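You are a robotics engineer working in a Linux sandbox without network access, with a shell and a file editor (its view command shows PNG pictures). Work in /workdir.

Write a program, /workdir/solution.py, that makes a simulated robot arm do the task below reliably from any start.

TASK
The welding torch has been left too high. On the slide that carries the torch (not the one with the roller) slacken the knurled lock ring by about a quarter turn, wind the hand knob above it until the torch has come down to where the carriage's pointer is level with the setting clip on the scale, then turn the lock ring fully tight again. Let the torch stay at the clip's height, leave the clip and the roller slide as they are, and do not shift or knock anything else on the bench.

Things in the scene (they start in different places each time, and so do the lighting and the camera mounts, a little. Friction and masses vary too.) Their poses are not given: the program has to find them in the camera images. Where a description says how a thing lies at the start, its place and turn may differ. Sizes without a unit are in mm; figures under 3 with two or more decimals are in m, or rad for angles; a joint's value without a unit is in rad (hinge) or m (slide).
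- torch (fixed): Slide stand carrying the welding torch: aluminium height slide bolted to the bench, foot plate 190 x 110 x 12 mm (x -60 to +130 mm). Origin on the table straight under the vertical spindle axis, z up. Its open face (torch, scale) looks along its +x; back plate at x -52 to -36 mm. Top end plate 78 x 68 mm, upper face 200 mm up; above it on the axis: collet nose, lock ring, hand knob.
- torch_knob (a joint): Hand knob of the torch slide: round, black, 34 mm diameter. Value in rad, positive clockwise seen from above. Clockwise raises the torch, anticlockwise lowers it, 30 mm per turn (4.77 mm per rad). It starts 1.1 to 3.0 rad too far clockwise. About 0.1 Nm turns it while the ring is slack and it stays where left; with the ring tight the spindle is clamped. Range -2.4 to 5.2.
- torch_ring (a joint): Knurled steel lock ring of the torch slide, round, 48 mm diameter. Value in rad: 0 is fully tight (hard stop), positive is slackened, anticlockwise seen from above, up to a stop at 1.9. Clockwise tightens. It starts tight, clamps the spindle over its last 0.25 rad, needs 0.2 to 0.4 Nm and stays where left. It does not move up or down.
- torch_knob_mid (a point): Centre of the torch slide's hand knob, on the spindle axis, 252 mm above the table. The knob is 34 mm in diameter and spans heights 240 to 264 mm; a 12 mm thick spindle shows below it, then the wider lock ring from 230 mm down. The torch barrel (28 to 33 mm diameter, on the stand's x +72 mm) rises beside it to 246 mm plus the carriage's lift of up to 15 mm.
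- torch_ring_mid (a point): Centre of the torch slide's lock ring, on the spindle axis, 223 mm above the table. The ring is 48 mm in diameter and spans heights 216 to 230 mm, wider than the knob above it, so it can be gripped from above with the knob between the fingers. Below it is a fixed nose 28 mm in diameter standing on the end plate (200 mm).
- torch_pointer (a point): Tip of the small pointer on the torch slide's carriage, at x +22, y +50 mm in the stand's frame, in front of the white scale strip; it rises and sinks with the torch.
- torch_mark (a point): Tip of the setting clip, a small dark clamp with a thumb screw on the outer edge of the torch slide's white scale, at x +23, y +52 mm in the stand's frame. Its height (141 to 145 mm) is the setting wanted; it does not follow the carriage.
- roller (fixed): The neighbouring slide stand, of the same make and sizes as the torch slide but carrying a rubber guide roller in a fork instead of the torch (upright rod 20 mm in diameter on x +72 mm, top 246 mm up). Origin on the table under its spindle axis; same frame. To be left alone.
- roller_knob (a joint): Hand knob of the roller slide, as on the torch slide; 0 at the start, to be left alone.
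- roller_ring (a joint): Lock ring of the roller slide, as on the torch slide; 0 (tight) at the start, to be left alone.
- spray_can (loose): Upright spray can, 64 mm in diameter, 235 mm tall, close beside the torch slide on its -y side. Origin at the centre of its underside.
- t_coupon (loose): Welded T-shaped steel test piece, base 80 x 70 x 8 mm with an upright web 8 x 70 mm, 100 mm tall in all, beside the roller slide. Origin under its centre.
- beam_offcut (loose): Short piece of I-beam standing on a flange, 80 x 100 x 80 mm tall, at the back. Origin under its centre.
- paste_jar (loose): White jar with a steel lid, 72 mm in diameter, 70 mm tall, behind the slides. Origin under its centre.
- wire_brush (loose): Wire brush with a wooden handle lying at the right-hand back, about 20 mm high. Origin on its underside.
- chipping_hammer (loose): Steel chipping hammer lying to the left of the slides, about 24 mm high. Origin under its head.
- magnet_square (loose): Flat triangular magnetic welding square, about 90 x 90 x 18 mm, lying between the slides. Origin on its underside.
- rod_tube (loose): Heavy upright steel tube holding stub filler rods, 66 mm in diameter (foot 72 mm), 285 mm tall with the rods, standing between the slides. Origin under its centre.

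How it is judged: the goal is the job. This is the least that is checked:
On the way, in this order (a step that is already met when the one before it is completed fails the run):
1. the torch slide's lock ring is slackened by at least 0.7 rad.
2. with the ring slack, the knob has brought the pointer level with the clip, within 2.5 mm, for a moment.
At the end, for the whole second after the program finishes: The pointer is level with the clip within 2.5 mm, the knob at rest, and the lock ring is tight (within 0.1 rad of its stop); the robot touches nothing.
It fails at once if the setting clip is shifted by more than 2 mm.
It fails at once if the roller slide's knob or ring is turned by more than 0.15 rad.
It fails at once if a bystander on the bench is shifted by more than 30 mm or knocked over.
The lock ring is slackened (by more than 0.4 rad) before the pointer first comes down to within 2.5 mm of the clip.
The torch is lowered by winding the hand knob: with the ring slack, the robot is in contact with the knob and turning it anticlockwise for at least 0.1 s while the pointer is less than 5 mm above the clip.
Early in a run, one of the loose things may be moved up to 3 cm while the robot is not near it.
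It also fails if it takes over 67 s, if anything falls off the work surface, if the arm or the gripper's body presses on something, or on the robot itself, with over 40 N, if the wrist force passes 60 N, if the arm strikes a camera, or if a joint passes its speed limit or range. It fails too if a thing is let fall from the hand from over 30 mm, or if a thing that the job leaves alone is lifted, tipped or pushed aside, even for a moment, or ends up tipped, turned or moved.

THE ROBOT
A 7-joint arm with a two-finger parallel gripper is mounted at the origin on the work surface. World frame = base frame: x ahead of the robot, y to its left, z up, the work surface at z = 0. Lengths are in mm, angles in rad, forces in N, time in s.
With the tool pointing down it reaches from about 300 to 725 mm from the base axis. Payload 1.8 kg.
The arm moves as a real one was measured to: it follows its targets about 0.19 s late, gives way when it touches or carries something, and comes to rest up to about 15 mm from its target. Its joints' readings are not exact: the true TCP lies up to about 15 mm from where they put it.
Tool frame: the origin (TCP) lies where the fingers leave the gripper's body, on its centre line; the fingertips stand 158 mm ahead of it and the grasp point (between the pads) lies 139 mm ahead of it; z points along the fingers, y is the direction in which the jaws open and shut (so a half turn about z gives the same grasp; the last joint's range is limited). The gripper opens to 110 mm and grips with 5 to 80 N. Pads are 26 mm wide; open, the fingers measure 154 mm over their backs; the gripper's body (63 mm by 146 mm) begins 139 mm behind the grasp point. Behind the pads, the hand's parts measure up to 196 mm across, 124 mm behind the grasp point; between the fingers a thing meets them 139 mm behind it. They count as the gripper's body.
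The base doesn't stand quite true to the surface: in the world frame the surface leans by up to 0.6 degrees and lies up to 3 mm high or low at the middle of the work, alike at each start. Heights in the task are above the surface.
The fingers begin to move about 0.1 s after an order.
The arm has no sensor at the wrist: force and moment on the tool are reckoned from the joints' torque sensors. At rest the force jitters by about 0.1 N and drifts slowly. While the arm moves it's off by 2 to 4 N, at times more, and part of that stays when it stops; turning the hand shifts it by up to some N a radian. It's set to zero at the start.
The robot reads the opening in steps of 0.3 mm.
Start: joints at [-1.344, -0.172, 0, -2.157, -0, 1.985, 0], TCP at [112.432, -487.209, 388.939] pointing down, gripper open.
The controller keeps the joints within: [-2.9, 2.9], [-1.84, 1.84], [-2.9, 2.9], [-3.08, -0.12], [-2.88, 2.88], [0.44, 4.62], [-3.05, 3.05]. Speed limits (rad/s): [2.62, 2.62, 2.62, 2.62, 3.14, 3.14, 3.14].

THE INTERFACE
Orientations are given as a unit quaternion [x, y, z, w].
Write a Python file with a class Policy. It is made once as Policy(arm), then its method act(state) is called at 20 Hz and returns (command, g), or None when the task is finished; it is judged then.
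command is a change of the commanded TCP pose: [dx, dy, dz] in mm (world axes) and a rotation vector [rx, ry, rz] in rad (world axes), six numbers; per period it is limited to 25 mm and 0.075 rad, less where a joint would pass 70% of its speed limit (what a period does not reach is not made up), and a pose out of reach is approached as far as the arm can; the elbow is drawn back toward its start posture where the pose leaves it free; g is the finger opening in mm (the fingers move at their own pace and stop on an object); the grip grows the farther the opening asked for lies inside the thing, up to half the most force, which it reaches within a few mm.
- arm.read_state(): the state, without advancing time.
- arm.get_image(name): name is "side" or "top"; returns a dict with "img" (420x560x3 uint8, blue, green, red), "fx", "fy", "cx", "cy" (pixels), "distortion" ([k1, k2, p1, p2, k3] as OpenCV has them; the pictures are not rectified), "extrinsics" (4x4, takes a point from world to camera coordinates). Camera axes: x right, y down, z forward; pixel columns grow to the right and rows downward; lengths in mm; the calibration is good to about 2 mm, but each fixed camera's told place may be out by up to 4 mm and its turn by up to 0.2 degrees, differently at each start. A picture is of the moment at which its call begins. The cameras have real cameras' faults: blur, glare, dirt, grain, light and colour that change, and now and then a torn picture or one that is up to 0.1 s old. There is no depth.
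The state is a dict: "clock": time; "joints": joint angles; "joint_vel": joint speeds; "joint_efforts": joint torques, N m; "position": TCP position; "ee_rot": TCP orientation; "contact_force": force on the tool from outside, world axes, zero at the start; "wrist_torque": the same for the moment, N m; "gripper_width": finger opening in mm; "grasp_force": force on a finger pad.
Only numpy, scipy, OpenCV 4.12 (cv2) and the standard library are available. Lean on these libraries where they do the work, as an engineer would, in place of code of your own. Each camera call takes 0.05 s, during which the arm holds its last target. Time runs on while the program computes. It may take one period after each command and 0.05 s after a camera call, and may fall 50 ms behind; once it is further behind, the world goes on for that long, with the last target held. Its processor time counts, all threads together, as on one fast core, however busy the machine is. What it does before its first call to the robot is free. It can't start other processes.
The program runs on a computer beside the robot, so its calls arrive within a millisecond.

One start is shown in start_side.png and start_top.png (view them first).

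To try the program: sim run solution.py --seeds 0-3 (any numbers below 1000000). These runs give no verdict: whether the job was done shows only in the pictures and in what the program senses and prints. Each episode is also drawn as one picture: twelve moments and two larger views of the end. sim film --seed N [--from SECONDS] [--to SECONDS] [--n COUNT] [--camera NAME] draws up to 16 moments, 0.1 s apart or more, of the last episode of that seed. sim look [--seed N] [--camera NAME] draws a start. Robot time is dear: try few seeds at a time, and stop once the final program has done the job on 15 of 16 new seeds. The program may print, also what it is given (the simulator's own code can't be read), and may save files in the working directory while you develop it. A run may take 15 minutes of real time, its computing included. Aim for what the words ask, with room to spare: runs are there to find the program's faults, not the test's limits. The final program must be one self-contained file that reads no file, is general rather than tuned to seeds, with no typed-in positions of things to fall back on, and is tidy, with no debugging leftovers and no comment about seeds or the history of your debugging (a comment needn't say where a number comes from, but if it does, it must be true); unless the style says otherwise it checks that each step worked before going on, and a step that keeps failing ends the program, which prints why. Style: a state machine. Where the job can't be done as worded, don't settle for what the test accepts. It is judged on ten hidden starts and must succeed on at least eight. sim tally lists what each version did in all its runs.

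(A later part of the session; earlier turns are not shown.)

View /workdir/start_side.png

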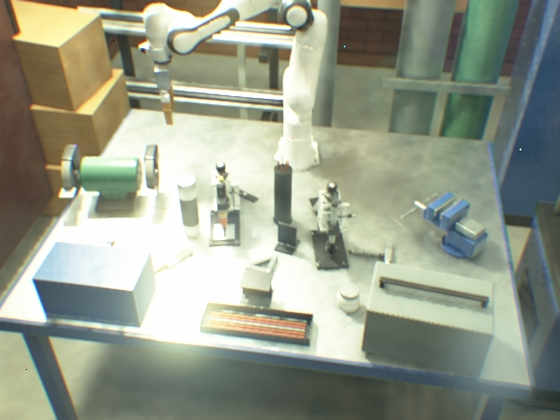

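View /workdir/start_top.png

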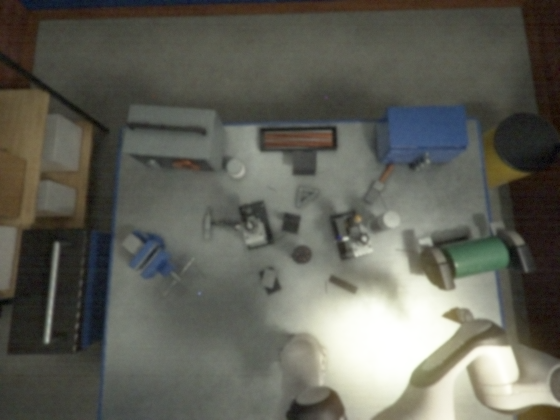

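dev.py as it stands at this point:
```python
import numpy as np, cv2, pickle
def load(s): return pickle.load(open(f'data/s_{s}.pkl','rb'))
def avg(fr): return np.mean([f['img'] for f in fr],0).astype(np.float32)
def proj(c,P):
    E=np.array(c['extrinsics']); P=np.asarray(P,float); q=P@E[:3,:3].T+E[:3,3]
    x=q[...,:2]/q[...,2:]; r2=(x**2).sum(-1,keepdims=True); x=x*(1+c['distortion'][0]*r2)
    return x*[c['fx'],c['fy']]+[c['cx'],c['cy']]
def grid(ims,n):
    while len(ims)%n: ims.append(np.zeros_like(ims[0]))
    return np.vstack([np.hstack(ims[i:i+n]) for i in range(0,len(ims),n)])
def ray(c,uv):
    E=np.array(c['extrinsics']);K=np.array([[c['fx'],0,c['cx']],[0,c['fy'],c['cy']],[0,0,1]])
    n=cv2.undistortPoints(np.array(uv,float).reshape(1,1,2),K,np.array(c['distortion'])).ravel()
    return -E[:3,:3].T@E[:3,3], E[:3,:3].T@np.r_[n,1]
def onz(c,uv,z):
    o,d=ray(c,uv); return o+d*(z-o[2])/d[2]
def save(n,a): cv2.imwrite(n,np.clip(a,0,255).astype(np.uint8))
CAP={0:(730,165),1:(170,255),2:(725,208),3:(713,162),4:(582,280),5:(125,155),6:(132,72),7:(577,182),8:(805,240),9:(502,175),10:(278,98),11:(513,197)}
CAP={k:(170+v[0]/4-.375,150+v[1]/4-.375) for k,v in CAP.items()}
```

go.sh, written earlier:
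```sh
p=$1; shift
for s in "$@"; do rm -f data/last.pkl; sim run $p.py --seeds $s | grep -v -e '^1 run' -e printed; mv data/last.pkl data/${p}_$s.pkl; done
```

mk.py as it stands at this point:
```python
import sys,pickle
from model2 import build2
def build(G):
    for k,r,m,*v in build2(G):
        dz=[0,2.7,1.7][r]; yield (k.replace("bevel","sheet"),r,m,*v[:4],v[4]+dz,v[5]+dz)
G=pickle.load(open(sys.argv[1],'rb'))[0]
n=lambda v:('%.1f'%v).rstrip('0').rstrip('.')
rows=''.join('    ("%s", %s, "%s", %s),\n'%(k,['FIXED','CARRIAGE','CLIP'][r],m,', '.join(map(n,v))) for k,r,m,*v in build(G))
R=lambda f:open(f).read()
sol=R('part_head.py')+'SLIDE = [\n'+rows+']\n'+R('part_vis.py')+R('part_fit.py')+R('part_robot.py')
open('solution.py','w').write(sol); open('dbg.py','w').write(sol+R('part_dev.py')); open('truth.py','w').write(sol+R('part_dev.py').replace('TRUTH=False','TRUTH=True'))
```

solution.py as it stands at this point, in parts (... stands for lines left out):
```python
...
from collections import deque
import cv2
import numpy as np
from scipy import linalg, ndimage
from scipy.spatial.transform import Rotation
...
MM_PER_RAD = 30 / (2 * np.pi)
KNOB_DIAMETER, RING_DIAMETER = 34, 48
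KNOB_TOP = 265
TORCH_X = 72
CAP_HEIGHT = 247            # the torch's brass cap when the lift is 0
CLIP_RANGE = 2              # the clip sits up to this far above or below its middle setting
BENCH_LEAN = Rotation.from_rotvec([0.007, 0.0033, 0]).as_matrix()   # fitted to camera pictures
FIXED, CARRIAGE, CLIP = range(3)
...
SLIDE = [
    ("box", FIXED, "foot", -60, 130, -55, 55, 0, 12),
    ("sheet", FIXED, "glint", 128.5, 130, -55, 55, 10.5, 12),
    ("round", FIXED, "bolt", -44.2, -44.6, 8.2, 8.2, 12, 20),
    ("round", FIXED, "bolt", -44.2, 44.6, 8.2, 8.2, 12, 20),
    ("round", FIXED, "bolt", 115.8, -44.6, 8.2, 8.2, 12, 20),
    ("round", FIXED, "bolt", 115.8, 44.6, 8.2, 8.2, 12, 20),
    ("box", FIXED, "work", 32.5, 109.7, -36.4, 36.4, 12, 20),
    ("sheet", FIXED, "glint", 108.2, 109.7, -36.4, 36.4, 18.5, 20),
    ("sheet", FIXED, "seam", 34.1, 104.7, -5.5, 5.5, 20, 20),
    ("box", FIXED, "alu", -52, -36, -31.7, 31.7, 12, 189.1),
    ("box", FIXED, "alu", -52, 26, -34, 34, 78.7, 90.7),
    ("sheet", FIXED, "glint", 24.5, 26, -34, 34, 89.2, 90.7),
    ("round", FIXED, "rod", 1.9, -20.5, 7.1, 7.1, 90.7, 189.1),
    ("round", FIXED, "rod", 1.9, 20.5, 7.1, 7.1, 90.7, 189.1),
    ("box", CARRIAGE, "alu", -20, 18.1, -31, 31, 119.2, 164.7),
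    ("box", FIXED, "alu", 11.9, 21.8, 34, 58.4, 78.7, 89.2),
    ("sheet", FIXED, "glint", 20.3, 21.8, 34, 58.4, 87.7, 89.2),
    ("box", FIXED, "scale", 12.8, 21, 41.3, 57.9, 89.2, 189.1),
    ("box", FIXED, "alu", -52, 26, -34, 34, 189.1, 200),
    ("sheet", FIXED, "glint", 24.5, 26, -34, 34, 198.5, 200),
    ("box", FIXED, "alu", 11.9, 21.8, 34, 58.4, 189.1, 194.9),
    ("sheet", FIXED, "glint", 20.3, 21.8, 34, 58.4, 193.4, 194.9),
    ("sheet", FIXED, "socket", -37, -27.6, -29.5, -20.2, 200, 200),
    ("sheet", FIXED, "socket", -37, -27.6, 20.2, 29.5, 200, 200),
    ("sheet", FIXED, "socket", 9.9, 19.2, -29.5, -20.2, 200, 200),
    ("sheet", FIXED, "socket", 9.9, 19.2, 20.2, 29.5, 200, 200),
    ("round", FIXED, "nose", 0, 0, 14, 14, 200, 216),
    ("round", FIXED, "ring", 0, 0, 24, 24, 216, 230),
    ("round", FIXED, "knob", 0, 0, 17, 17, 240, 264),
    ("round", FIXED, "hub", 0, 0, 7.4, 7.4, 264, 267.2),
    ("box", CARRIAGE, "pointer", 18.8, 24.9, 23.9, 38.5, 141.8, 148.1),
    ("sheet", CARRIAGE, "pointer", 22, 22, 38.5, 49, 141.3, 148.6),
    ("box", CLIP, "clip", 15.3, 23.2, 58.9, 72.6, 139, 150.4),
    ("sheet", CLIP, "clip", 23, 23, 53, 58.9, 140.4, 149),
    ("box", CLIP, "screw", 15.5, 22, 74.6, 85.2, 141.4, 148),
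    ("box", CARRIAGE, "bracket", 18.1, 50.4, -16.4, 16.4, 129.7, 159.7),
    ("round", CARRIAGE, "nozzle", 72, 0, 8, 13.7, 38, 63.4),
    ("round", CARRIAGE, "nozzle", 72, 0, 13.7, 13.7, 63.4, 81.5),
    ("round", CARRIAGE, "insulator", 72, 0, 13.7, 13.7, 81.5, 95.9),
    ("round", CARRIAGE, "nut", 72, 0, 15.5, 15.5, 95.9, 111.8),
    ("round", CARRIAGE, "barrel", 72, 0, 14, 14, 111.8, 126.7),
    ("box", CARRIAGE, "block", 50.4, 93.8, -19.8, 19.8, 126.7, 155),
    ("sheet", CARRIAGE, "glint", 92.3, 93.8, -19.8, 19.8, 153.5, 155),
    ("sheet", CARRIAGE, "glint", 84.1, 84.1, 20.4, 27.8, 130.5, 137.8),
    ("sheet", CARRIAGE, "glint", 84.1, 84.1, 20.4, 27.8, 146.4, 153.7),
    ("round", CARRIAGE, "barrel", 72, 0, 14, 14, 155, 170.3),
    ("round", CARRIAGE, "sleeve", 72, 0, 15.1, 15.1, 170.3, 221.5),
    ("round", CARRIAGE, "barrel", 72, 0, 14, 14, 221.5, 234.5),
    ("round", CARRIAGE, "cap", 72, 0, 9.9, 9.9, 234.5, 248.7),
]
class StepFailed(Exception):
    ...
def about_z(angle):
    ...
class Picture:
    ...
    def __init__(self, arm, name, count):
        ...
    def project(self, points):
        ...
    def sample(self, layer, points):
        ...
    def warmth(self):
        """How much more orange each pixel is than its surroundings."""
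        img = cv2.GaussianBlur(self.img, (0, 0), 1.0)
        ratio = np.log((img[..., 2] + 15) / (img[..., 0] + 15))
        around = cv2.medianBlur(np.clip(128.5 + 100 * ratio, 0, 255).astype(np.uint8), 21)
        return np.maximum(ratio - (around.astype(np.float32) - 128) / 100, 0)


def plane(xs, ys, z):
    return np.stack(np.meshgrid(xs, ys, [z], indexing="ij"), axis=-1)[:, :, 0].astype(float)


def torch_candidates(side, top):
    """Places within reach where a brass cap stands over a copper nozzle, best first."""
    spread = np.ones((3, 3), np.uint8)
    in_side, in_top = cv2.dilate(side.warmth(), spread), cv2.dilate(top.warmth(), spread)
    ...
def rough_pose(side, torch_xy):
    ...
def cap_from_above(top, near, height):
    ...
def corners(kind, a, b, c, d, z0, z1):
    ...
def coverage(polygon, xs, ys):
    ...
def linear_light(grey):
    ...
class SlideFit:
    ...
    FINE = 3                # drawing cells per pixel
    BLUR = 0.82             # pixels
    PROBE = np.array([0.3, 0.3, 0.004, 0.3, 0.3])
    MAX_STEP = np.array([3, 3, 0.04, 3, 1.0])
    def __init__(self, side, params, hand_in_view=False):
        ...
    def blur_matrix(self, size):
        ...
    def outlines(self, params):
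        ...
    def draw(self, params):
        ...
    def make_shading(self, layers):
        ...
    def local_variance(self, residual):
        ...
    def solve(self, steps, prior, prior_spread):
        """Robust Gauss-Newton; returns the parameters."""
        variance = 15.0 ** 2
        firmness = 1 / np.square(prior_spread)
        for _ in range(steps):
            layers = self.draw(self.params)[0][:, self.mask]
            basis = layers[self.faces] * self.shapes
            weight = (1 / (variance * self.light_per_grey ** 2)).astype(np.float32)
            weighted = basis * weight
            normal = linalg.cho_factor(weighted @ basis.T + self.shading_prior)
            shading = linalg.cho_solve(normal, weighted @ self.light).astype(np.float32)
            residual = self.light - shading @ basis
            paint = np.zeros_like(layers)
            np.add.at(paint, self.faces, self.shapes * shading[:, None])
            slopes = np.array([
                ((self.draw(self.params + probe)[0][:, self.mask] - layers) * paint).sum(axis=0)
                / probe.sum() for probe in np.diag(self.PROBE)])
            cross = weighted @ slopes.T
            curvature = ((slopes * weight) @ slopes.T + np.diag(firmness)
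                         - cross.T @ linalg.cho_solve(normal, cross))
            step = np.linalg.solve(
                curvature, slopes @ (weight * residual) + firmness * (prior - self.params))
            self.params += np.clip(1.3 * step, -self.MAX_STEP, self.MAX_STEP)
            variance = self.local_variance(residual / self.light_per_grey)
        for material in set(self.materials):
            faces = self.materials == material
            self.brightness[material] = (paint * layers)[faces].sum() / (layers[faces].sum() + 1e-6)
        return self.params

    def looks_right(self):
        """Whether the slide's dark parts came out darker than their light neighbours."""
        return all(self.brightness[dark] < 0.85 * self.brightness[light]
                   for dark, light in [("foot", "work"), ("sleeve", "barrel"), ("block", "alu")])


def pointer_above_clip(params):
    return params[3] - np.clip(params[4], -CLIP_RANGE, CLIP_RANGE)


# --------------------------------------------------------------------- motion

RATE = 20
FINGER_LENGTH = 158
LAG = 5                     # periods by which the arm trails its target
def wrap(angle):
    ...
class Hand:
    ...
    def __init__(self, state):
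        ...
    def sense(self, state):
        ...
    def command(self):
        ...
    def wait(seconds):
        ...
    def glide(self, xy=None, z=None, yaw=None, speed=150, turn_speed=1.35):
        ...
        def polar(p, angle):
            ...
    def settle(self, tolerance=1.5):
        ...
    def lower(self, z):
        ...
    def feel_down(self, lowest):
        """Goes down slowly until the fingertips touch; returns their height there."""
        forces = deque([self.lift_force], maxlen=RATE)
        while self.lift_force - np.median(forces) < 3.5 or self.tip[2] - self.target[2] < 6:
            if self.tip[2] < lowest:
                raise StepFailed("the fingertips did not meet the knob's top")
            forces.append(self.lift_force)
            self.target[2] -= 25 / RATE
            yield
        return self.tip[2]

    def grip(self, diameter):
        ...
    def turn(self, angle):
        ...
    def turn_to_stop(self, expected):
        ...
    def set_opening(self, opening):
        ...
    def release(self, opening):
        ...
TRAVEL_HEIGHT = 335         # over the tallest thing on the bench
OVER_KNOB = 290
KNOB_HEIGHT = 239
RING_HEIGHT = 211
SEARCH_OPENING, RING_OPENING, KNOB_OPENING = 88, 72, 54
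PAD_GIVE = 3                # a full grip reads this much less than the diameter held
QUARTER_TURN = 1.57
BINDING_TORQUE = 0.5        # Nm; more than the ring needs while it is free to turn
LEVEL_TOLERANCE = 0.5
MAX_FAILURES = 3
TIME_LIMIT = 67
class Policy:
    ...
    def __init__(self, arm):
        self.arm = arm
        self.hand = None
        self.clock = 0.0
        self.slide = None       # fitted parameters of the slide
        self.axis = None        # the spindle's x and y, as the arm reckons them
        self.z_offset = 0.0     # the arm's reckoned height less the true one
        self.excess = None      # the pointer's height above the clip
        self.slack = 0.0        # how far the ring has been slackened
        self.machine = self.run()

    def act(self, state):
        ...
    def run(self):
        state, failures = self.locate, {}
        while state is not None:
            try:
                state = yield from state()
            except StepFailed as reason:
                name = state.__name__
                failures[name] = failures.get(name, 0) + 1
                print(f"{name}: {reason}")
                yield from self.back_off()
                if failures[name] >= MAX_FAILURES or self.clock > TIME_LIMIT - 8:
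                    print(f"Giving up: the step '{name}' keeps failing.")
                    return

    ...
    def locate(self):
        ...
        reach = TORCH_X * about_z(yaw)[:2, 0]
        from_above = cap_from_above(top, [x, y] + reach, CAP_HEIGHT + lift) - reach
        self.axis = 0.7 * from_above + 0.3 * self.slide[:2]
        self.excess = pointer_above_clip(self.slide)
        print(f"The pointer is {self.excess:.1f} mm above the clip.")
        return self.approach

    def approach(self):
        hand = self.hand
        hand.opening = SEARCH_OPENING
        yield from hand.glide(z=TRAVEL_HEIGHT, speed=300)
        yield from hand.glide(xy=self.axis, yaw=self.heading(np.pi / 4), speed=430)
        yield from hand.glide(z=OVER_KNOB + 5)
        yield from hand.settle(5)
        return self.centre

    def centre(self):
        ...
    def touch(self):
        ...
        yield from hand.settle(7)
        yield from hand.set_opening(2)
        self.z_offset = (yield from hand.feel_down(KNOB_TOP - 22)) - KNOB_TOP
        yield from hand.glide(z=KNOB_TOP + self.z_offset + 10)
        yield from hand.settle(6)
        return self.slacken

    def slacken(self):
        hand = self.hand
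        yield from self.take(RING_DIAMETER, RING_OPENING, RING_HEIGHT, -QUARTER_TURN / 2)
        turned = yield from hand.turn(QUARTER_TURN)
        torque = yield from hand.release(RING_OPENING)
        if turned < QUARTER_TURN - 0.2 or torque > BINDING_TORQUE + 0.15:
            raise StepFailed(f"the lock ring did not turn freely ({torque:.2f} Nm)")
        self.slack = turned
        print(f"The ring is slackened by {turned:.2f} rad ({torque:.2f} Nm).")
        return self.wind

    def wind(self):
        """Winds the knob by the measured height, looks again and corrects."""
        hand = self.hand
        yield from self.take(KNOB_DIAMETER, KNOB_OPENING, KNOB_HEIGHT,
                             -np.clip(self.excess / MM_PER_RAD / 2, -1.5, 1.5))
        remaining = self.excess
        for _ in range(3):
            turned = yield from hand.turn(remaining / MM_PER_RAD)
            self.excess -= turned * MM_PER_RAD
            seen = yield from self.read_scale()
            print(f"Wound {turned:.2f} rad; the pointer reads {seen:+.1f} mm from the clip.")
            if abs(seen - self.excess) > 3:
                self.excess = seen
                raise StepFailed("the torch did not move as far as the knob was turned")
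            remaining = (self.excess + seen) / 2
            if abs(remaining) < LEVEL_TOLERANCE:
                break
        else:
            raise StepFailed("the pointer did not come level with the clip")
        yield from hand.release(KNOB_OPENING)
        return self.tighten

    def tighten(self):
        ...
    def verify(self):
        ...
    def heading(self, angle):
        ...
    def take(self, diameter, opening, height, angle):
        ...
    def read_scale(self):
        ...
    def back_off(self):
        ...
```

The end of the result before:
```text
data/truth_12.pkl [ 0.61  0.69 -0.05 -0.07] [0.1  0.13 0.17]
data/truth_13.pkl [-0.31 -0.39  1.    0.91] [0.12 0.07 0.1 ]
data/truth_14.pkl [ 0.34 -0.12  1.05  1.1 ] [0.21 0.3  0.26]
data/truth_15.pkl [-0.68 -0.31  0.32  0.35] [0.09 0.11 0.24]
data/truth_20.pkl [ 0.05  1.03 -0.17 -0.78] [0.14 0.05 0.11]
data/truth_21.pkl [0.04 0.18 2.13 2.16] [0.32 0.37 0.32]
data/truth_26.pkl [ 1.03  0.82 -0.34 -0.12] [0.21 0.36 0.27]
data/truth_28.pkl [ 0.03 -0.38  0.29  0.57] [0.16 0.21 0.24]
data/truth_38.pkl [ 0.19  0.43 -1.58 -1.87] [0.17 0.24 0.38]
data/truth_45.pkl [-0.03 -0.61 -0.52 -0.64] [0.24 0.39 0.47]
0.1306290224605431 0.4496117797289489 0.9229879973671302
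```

```bash
cd /workdir; python3 - <<'E'
import pickle,glob,numpy as np
for f in sorted(glob.glob('data/truth_*.pkl')+glob.glob('data/dbg_*.pkl')):
    log=pickle.load(open(f,'rb'))[0]
    T=[l for l in log if l['tag']=='touch' and l['gripper_width']<5]
    g=np.array([l['grasp_force'] for l in T]); fz=np.array([l['contact_force'][2] for l in T]); k=np.argmax(g>0)
    free=[l for l in log if l['gripper_width']>50 and l['tag'] in('slacken','wind','tighten') ]
    print(f,'pad',g[k:k+5].round(1),'fz',(fz[k:k+4]-fz[k-1]).round(1),'free fz range %.1f'%np.ptp(fz[:k]),'pad force with fingers open %.1f'%max(l['grasp_force'] for l in free if l['g']>50), 'q7 %.2f'%max(abs(l['joints'][6]) for l in log if l['tag']!='tighten'))
E
```

```text
data/dbg_3.pkl pad [2.6 3.3 2.2 2.2 2.2] fz [3.6 6.1 4.  4. ] free fz range 3.7 pad force with fingers open 0.0 q7 1.61
data/dbg_6.pkl pad [2.2 2.6 2.2 2.3 2.3] fz [3.3 5.3 4.  4.4] free fz range 2.0 pad force with fingers open 0.0 q7 2.07
data/truth_1.pkl pad [4.2 1.8 2.3 1.9 1.9] fz [7.  4.1 3.9 4. ] free fz range 1.6 pad force with fingers open 0.0 q7 0.89
data/truth_12.pkl pad [0.2 4.  2.3 2.5 2.4] fz [0.5 7.2 4.7 4.5] free fz range 3.6 pad force with fingers open 0.0 q7 1.36
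data/truth_13.pkl pad [1.8 2.6 2.2 2.2 2.3] fz [3.  5.8 4.3 4.7] free fz range 4.4 pad force with fingers open 0.0 q7 1.67
data/truth_14.pkl pad [2.3 3.5 2.3 2.4 2.3] fz [3.  6.6 4.5 4.4] free fz range 1.9 pad force with fingers open 0.0 q7 1.36
data/truth_15.pkl pad [3.6 1.8 2.2 1.8 1.9] fz [5.8 4.3 4.  3.9] free fz range 2.0 pad force with fingers open 0.0 q7 1.58
data/truth_20.pkl pad [1.  2.9 1.9 2.2 2.3] fz [1.7 6.1 4.3 4.6] free fz range 1.6 pad force with fingers open 0.0 q7 1.62
data/truth_21.pkl pad [3.6 3.  2.3 2.1 2.3] fz [5.  5.8 4.  3.9] free fz range 2.3 pad force with fingers open 0.0 q7 1.82
data/truth_26.pkl pad [3.5 2.9 2.1 1.9 2.1] fz [5.6 6.4 4.4 4.2] free fz range 1.8 pad force with fingers open 0.0 q7 2.12
data/truth_28.pkl pad [3.7 2.6 2.2 1.8 2.1] fz [5.6 5.6 3.9 4. ] free fz range 2.1 pad force with fingers open 0.0 q7 2.26
data/truth_38.pkl pad [1.2 3.9 2.1 2.4 2.6] fz [2.  7.5 4.5 4.7] free fz range 2.0 pad force with fingers open 0.0 q7 2.39
data/truth_4.pkl pad [0.  4.2 1.6 2.2 2.3] fz [-0.4  6.6  2.9  3.5] free fz range 2.7 pad force with fingers open 0.0 q7 2.12
data/truth_45.pkl pad [1.9 3.1 2.5 2.4 2.6] fz [2.8 6.2 5.1 4.9] free fz range 3.2 pad force with fingers open 0.0 q7 1.79
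data/truth_6.pkl pad [0.3 3.4 1.9 2.3 2.3] fz [0.3 5.7 4.1 4. ] free fz range 2.7 pad force with fingers open 0.0 q7 2.11
data/truth_9.pkl pad [3.  3.  2.3 2.2 2.3] fz [4.7 6.2 4.7 4.4] free fz range 4.0 pad force with fingers open 0.0 q7 1.40
```

```bash
cd /workdir; python3 - <<'E'
def cut(s,a,b,new):
    i=s.index(a); j=s.index(b,i); return s[:i]+new+s[j:]
def rep(s,a,b):
    assert a in s,a; return s.replace(a,b)
r=open('part_robot.py').read()
r=cut(r,'        forces = deque([self.lift_force]','            self.target[2] -= 25','''        unloaded = self.lift_force
        while self.grip_force < 1 and self.lift_force - unloaded < 9:
            if self.tip[2] < lowest:
                raise StepFailed("the fingertips did not meet the knob's top")
''')
r=cut(r,'                if failures[name] >= MAX','    # States','''                if failures[name] >= MAX_FAILURES:
                    print(f"Giving up: the step '{name}' keeps failing.")
                    return
                if self.clock > TIME_LIMIT - 8:
                    print(f"Giving up: no time is left to try the step '{name}' again.")
                    return

''')
r=rep(r,'''    def approach(self):
''','''    def approach(self):
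        """Rises, swings over the bench and stops above the knob."""
''')
r=rep(r,'''    def slacken(self):
''','''    def slacken(self):
        """Turns the ring a quarter turn anticlockwise."""
''')
r=rep(r,'''            remaining = (self.excess + seen) / 2
''','''            remaining = (self.excess + seen) / 2    # the first look counts as much as this one
''')
r=rep(r,"# the pointer's height above the clip\n","# the pointer's height above the clip, less what was wound\n")
r=rep(r,'''def pointer_above_clip(params):
''','''def pointer_above_clip(params):
    """How far the torch has to come down, from the fitted parameters."""
''')
open('part_robot.py','w').write(r)
f=open('part_fit.py').read()
f=rep(f,'''        for material in set(self.materials):
            faces = self.materials == material
            self.brightness[material] = (paint * layers)[faces].sum() / (layers[faces].sum() + 1e-6)
''','''        areas, amounts = layers.sum(axis=1), (paint * layers).sum(axis=1)
        for material in set(self.materials):
            faces = self.materials == material
            self.brightness[material] = amounts[faces].sum() / (areas[faces].sum() + 1e-6)
''')
open('part_fit.py','w').write(f)
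v=open('part_vis.py').read()
v=rep(v,'''def plane(xs, ys, z):
''','''def plane(xs, ys, z):
    """A level grid of world points."""
''')
open('part_vis.py','w').write(v)
E
python3 mk.py G3.pkl; sed -n 288,385p solution.py; sim run solution.py --seeds 1000-1003
```

```text
            faces *= clear[y0:y1, x0:x1] / np.maximum(total, 1)
            clear[y0:y1, x0:x1] *= np.maximum(1 - total, 0)
            layers.extend(self.blur_rows[:, y0:y1] @ faces @ self.blur_cols[:, x0:x1].T)
            materials += [material] * len(faces)
        layers.append(self.blur_rows @ clear @ self.blur_cols.T)
        return np.array(layers), materials + ["background"]

    def make_shading(self, layers):
        """Sets up the brightness terms, each with the spread expected of it.

        They are a level for each face, slopes on the large faces and a smooth background.
        Faces of one material are expected to be alike.
        """
        rows, cols = np.nonzero(self.mask)
        background = len(layers) - 1
        terms = [(face, np.ones(len(rows)), 150 if material == "glint" else 18)
                 for face, material in enumerate(self.materials)]
        for face in np.flatnonzero(layers[:-1].sum(axis=1) > 15):
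            for axis in (rows, cols):
                centred = axis - np.average(axis, weights=layers[face])
                spread = np.sqrt(np.average(centred ** 2, weights=layers[face]))
                terms.append((face, centred / spread, 6))
        for row in range(0, rows.max() + 10, 10):
            for col in range(0, cols.max() + 10, 10):
                hat = (np.maximum(1 - abs(rows - row) / 10, 0)
                       * np.maximum(1 - abs(cols - col) / 10, 0))
                if hat @ layers[background] > 0.5:
                    terms.append((background, hat, 30))
        faces, shapes, spreads = zip(*terms)
        self.faces, self.shapes = np.array(faces), np.array(shapes, np.float32)
        expected = np.diag(np.square(spreads, dtype=float))
        alike = self.materials[:, None] == self.materials
        expected[:len(layers), :len(layers)] += 200 ** 2 * alike
        self.shading_prior = np.linalg.inv(expected)

    def local_variance(self, residual):
        """Distrusts pixels that fit badly, and the surroundings of large bad patches."""
        squares = np.zeros(self.mask.shape, np.float32)
        squares[self.mask] = residual ** 2
        near, wide = (cv2.GaussianBlur(squares, (0, 0), size)[self.mask]
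                      / cv2.GaussianBlur(self.mask.astype(np.float32), (0, 0), size)[self.mask]
                      for size in (1.3, 3.5))
        return 2 ** 2 + near + (wide / 20) ** 2

    def solve(self, steps, prior, prior_spread):
        """Robust Gauss-Newton; returns the parameters."""
        variance = 15.0 ** 2
        firmness = 1 / np.square(prior_spread)
        for _ in range(steps):
            layers = self.draw(self.params)[0][:, self.mask]
            basis = layers[self.faces] * self.shapes
            weight = (1 / (variance * self.light_per_grey ** 2)).astype(np.float32)
            weighted = basis * weight
            normal = linalg.cho_factor(weighted @ basis.T + self.shading_prior)
            shading = linalg.cho_solve(normal, weighted @ self.light).astype(np.float32)
            residual = self.light - shading @ basis
            paint = np.zeros_like(layers)
            np.add.at(paint, self.faces, self.shapes * shading[:, None])
            slopes = np.array([
                ((self.draw(self.params + probe)[0][:, self.mask] - layers) * paint).sum(axis=0)
                / probe.sum() for probe in np.diag(self.PROBE)])
            cross = weighted @ slopes.T
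            curvature = ((slopes * weight) @ slopes.T + np.diag(firmness)
                         - cross.T @ linalg.cho_solve(normal, cross))
            step = np.linalg.solve(
                curvature, slopes @ (weight * residual) + firmness * (prior - self.params))
            self.params += np.clip(1.3 * step, -self.MAX_STEP, self.MAX_STEP)
            variance = self.local_variance(residual / self.light_per_grey)
        areas, amounts = layers.sum(axis=1), (paint * layers).sum(axis=1)
        for material in set(self.materials):
            faces = self.materials == material
            self.brightness[material] = amounts[faces].sum() / (areas[faces].sum() + 1e-6)
        return self.params

    def looks_right(self):
        """Whether the slide's dark parts came out darker than their light neighbours."""
        return all(self.brightness[dark] < 0.85 * self.brightness[light]
                   for dark, light in [("foot", "work"), ("sleeve", "barrel"), ("block", "alu")])


def pointer_above_clip(params):
    """How far the torch has to come down, from the fitted parameters."""
    return params[3] - np.clip(params[4], -CLIP_RANGE, CLIP_RANGE)


# --------------------------------------------------------------------- motion

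RATE = 20
FINGER_LENGTH = 158
LAG = 5                     # periods by which the arm trails its target


def wrap(angle):
    return (angle + np.pi) % (2 * np.pi) - np.pi


class Hand:
    """Moves the fingertips with the tool pointing down.
seed 1000: ran (40.63 s, 1.97 s of it while the program computed)
  peaks (forces smoothed over 0.04 s; joint_speed as a share of its limit): {'wrist_N': 5.45, 'joint_speed': 0.42}
  printed:
    The pointer is 9.5 mm above the clip.
    The ring is slackened by 1.54 rad (0.14 Nm).
    Wound 1.94 rad; the pointer reads -0.0 mm from the clip.
    The ring met its stop after 1.58 rad (1.04 Nm).
    Done: the pointer reads +0.0 mm from the clip.
seed 1001: ran (40.11 s, 1.91 s of it while the program computed)
  peaks (forces smoothed over 0.04 s; joint_speed as a share of its limit): {'wrist_N': 5.51, 'joint_speed': 0.42}
  printed:
    The pointer is 8.4 mm above the clip.
    The ring is slackened by 1.54 rad (0.16 Nm).
    Wound 1.72 rad; the pointer reads +0.5 mm from the clip.
    The ring met its stop after 1.58 rad (1.04 Nm).
    Done: the pointer reads +0.5 mm from the clip.
seed 1002: ran (39.39 s, 1.84 s of it while the program computed)
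  peaks (forces smoothed over 0.04 s; joint_speed as a share of its limit): {'wrist_N': 7.32, 'joint_speed': 0.42}
  printed:
    The pointer is 8.7 mm above the clip.
    The ring is slackened by 1.54 rad (0.13 Nm).
    Wound 1.78 rad; the pointer reads +0.1 mm from the clip.
    The ring met its stop after 1.58 rad (1.05 Nm).
    Done: the pointer reads +0.1 mm from the clip.
seed 1003: ran (41.17 s, 1.87 s of it while the program computed)
  peaks (forces smoothed over 0.04 s; joint_speed as a share of its limit): {'wrist_N': 7.4, 'joint_speed': 0.41}
  printed:
    The pointer is 11.2 mm above the clip.
    The ring is slackened by 1.54 rad (0.04 Nm).
    Wound 2.30 rad; the pointer reads +0.3 mm from the clip.
    The ring met its stop after 1.59 rad (1.04 Nm).
    Done: the pointer reads +0.2 mm from the clip.
seed 1000 drawn, picture: /workdir/pics/film_65_1000.png
seed 1001 drawn, picture: /workdir/pics/film_65_1001.png
seed 1002 drawn, picture: /workdir/pics/film_65_1002.png
seed 1003 drawn, picture: /workdir/pics/film_65_1003.png
4 run
```

View /workdir/pics/film_65_1000.png

```bash
cd /workdir; sim run solution.py --seeds 1004-1009 | grep -v -e printed -e drawn
```

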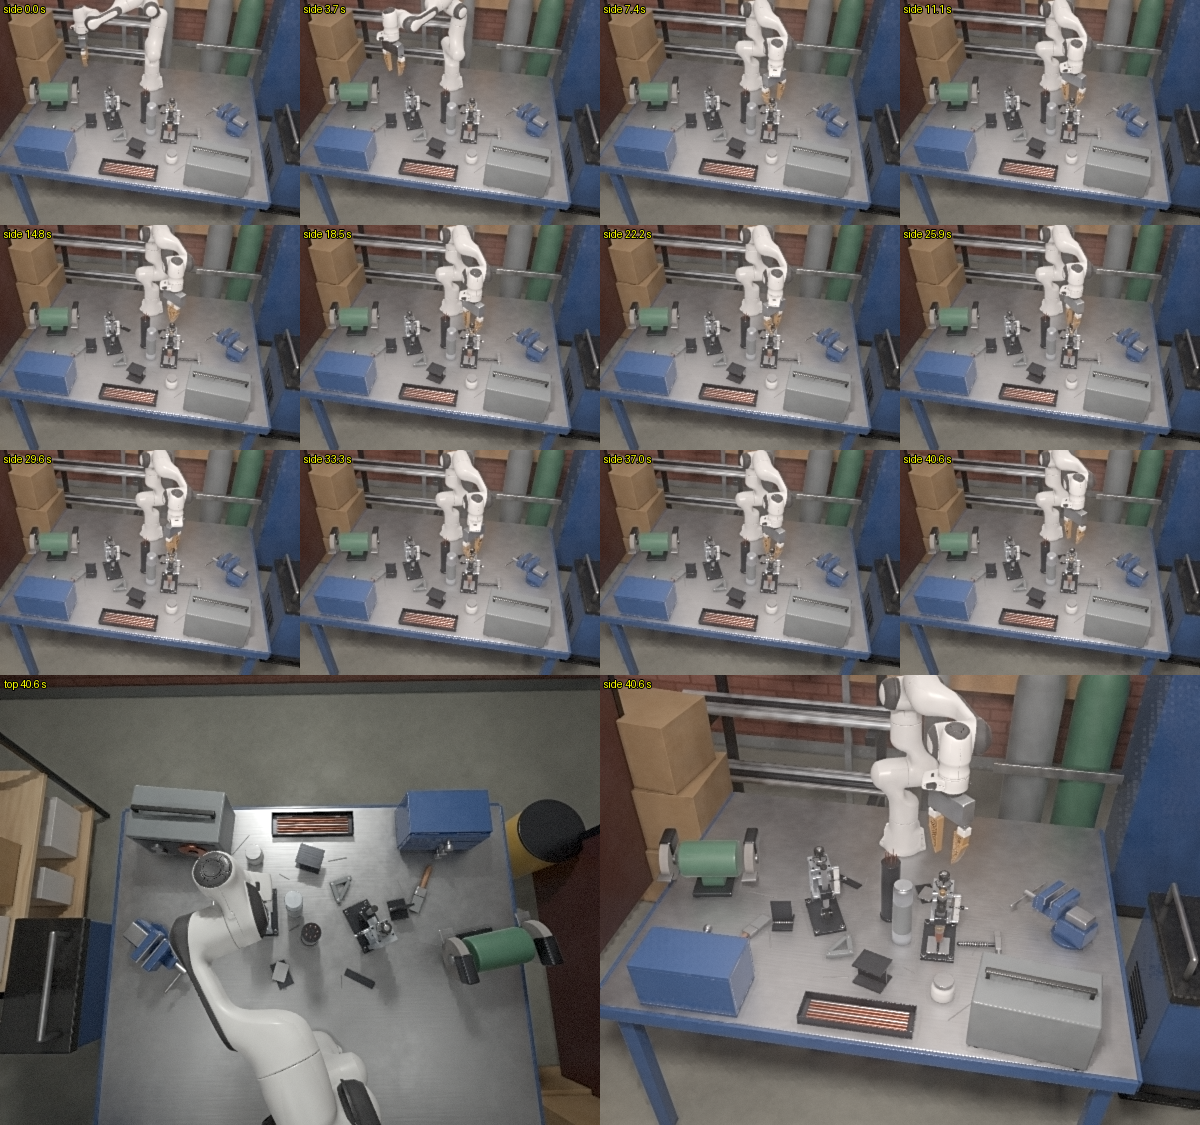

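```text
seed 1004: ran (39.47 s, 1.97 s of it while the program computed)
  peaks (forces smoothed over 0.04 s; joint_speed as a share of its limit): {'wrist_N': 5.38, 'joint_speed': 0.42}
    The pointer is 9.1 mm above the clip.
    The ring is slackened by 1.53 rad (0.14 Nm).
    Wound 1.86 rad; the pointer reads -0.5 mm from the clip.
    The ring met its stop after 1.57 rad (1.11 Nm).
    Done: the pointer reads -0.5 mm from the clip.
seed 1005: ran (40.27 s, 2.07 s of it while the program computed)
  peaks (forces smoothed over 0.04 s; joint_speed as a share of its limit): {'wrist_N': 6.07, 'joint_speed': 0.42}
    The pointer is 7.9 mm above the clip.
    The ring is slackened by 1.53 rad (0.14 Nm).
    Wound 1.62 rad; the pointer reads +0.2 mm from the clip.
    The ring met its stop after 1.57 rad (1.06 Nm).
    Done: the pointer reads +0.1 mm from the clip.
seed 1006: ran (39.39 s, 1.94 s of it while the program computed)
  peaks (forces smoothed over 0.04 s; joint_speed as a share of its limit): {'wrist_N': 6.55, 'joint_speed': 0.42}
    The pointer is 8.7 mm above the clip.
    The ring is slackened by 1.54 rad (0.14 Nm).
    Wound 1.78 rad; the pointer reads +0.7 mm from the clip.
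    The ring met its stop after 1.58 rad (1.10 Nm).
    Done: the pointer reads +0.9 mm from the clip.
seed 1007: ran (38.9 s, 2.1 s of it while the program computed)
  peaks (forces smoothed over 0.04 s; joint_speed as a share of its limit): {'wrist_N': 4.84, 'joint_speed': 0.42}
    The pointer is 7.2 mm above the clip.
    The ring is slackened by 1.53 rad (0.21 Nm).
    Wound 1.47 rad; the pointer reads +0.8 mm from the clip.
    The ring met its stop after 1.56 rad (0.98 Nm).
    Done: the pointer reads +0.7 mm from the clip.
seed 1008: ran (40.32 s, 1.92 s of it while the program computed)
  peaks (forces smoothed over 0.04 s; joint_speed as a share of its limit): {'wrist_N': 6.62, 'joint_speed': 0.42}
    The pointer is 11.2 mm above the clip.
    The ring is slackened by 1.54 rad (0.17 Nm).
    Wound 2.32 rad; the pointer reads +0.4 mm from the clip.
    The ring met its stop after 1.58 rad (1.09 Nm).
    Done: the pointer reads +0.3 mm from the clip.
seed 1009: ran (39.84 s, 1.94 s of it while the program computed)
  peaks (forces smoothed over 0.04 s; joint_speed as a share of its limit): {'wrist_N': 6.59, 'joint_speed': 0.42}
    The pointer is 8.9 mm above the clip.
    The ring is slackened by 1.54 rad (0.19 Nm).
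    Wound 1.83 rad; the pointer reads -0.3 mm from the clip.
    The ring met its stop after 1.58 rad (1.16 Nm).
    Done: the pointer reads -0.2 mm from the clip.
6 run
```

```bash
cd /workdir; sim run solution.py --seeds 1010-1015 | grep -v -e printed -e drawn; sim tally; python3 - <<'E'
import cv2,numpy as np,glob
from dev import grid,save
ims=[]
for s in range(1000,1016):
    f=cv2.imread(glob.glob(f'pics/film_*_{s}.png')[0])[675:,600:].astype(np.float32)
    w=cv2.GaussianBlur(f[...,2]-f[...,1]-.3*abs(f[...,1]-f[...,0]-15),(0,0),2); 
    y=cv2.GaussianBlur(np.minimum(f[...,2],f[...,1])-f[...,0],(0,0),1)
    sc=np.minimum(np.clip(w,0,None)*1.5,np.clip(cv2.dilate(np.roll(y,46,0),np.ones((9,11))),0,None)); m=np.zeros_like(sc); m[225:300,180:400]=1
    v,u=np.unravel_index((sc*m).argmax(),sc.shape); c=f[v-54:v-8,u-12:u+34]
    c=cv2.resize(c*225/np.percentile(c,99),None,fx=10,fy=10,interpolation=cv2.INTER_LANCZOS4); c=np.clip(c,0,255).astype(np.uint8); cv2.putText(c,str(s),(5,25),0,.8,(0,0,255),2); ims.append(c)
save('a.png',grid(ims,4))
E
```

View /workdir/a.png

```text
seed 1010: ran (42.59 s, 2.44 s of it while the program computed)
  peaks (forces smoothed over 0.04 s; joint_speed as a share of its limit): {'wrist_N': 4.61, 'joint_speed': 0.42}
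    The pointer is 10.3 mm above the clip.
    The ring is slackened by 1.53 rad (0.13 Nm).
    Wound 2.12 rad; the pointer reads +0.9 mm from the clip.
    Wound 0.11 rad; the pointer reads +0.6 mm from the clip.
    The ring met its stop after 1.56 rad (1.00 Nm).
    Done: the pointer reads +0.4 mm from the clip.
seed 1011: ran (40.78 s, 1.97 s of it while the program computed)
  peaks (forces smoothed over 0.04 s; joint_speed as a share of its limit): {'wrist_N': 5.27, 'joint_speed': 0.42}
    The pointer is 11.0 mm above the clip.
    The ring is slackened by 1.53 rad (0.15 Nm).
    Wound 2.27 rad; the pointer reads +0.6 mm from the clip.
    The ring met its stop after 1.56 rad (1.10 Nm).
    Done: the pointer reads +0.6 mm from the clip.
seed 1012: ran (41.8 s, 1.95 s of it while the program computed)
  peaks (forces smoothed over 0.04 s; joint_speed as a share of its limit): {'wrist_N': 4.74, 'joint_speed': 0.42}
    The pointer is 11.7 mm above the clip.
    The ring is slackened by 1.54 rad (0.16 Nm).
    Wound 2.41 rad; the pointer reads +0.4 mm from the clip.
    The ring met its stop after 1.58 rad (1.04 Nm).
    Done: the pointer reads +0.5 mm from the clip.
seed 1013: ran (41.62 s, 2.07 s of it while the program computed)
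  peaks (forces smoothed over 0.04 s; joint_speed as a share of its limit): {'wrist_N': 5.14, 'joint_speed': 0.42}
    The pointer is 12.0 mm above the clip.
    The ring is slackened by 1.53 rad (0.14 Nm).
    Wound 2.48 rad; the pointer reads -0.2 mm from the clip.
    The ring met its stop after 1.56 rad (0.98 Nm).
    Done: the pointer reads -0.2 mm from the clip.
seed 1014: ran (40.22 s, 1.97 s of it while the program computed)
  peaks (forces smoothed over 0.04 s; joint_speed as a share of its limit): {'wrist_N': 6.72, 'joint_speed': 0.42}
    The pointer is 10.1 mm above the clip.
    The ring is slackened by 1.54 rad (0.17 Nm).
    Wound 2.08 rad; the pointer reads +0.1 mm from the clip.
    The ring met its stop after 1.58 rad (1.02 Nm).
    Done: the pointer reads +0.1 mm from the clip.
seed 1015: ran (39.14 s, 1.89 s of it while the program computed)
  peaks (forces smoothed over 0.04 s; joint_speed as a share of its limit): {'wrist_N': 6.15, 'joint_speed': 0.43}
    The pointer is 7.7 mm above the clip.
    The ring is slackened by 1.54 rad (0.22 Nm).
    Wound 1.59 rad; the pointer reads -0.7 mm from the clip.
    The ring met its stop after 1.57 rad (0.98 Nm).
    Done: the pointer reads -0.5 mm from the clip.
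6 run
version 1, cap.py: 1 runs, on seeds 0; peak wrist force 0 N, highest fall 0 mm, largest shift of a thing to be left alone 0 mm
version 2, cap.py: 11 runs, on seeds 1-11; peak wrist force 0 N, highest fall 0 mm, largest shift of a thing to be left alone 0 mm
version 3, exp1.py: 1 runs, on seeds 3; peak wrist force 10 N, highest fall 0 mm, largest shift of a thing to be left alone 0 mm
version 4, dbg.py: 1 runs, on seeds 3; peak wrist force 7 N, highest fall 0 mm, largest shift of a thing to be left alone 0 mm
version 5, truth.py: 4 runs, on seeds 1,4,6,9; peak wrist force 7 N, highest fall 0 mm, largest shift of a thing to be left alone 0 mm
version 6, dbg.py: 1 runs, on seeds 6; peak wrist force 8 N, highest fall 0 mm, largest shift of a thing to be left alone 0 mm
version 7, truth.py: 10 runs, on seeds 12-15,20-21,26,28,38,45; peak wrist force 8 N, highest fall 0 mm, largest shift of a thing to be left alone 0 mm
version 8, cap.py: 32 runs, on seeds 16-47; peak wrist force 0 N, highest fall 0 mm, largest shift of a thing to be left alone 0 mm
version 9, solution.py as it stands: 16 runs, on seeds 1000-1015; peak wrist force 7 N, highest fall 0 mm, largest shift of a thing to be left alone 0 mm
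```

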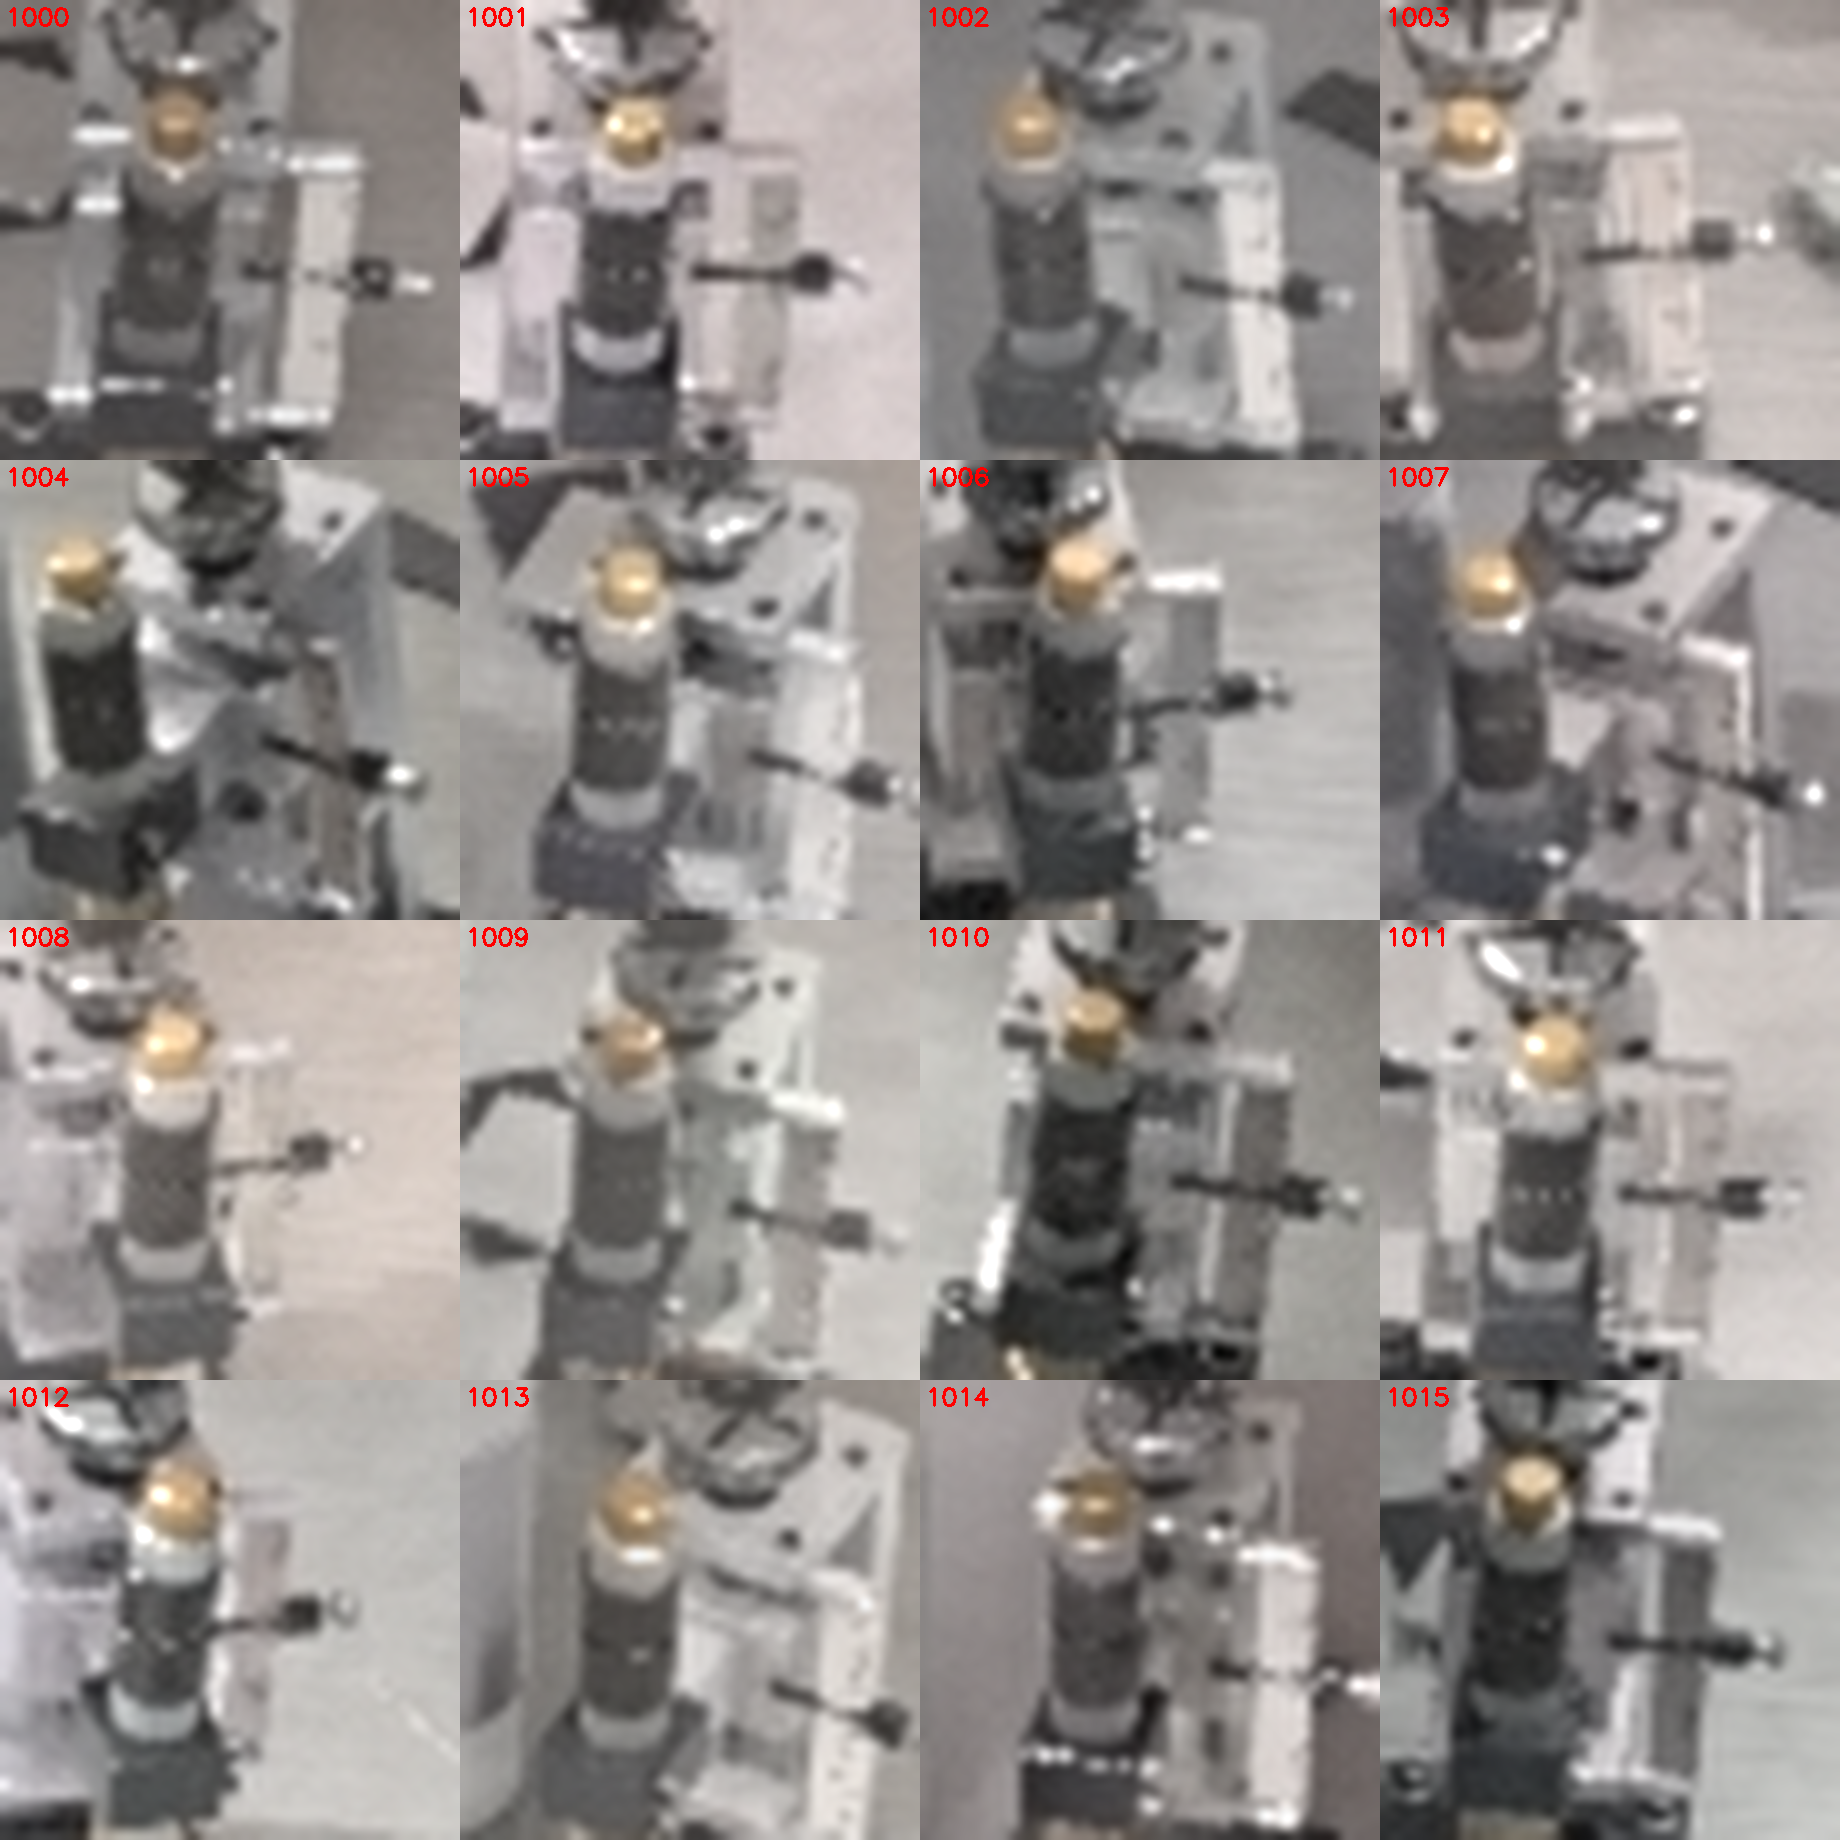

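```bash
cd /workdir; grep -n -i -E "seed|debug|pickle|open\(|todo" solution.py; wc -l solution.py; awk 'length>100' solution.py | wc -l; mkdir -p dev && mv a*.png b*.png c.png r_*.png *.pkl go.sh $(ls *.py | grep -v solution.py) data dev/ 2>/dev/null; rm -rf __pycache__; ls; sim tally | tail -1
```

```text
745 solution.py
0
dev
pics
solution.py
start_side.png
start_top.png
version 9, solution.py as it stands: 16 runs, on seeds 1000-1015; peak wrist force 7 N, highest fall 0 mm, largest shift of a thing to be left alone 0 mm
```

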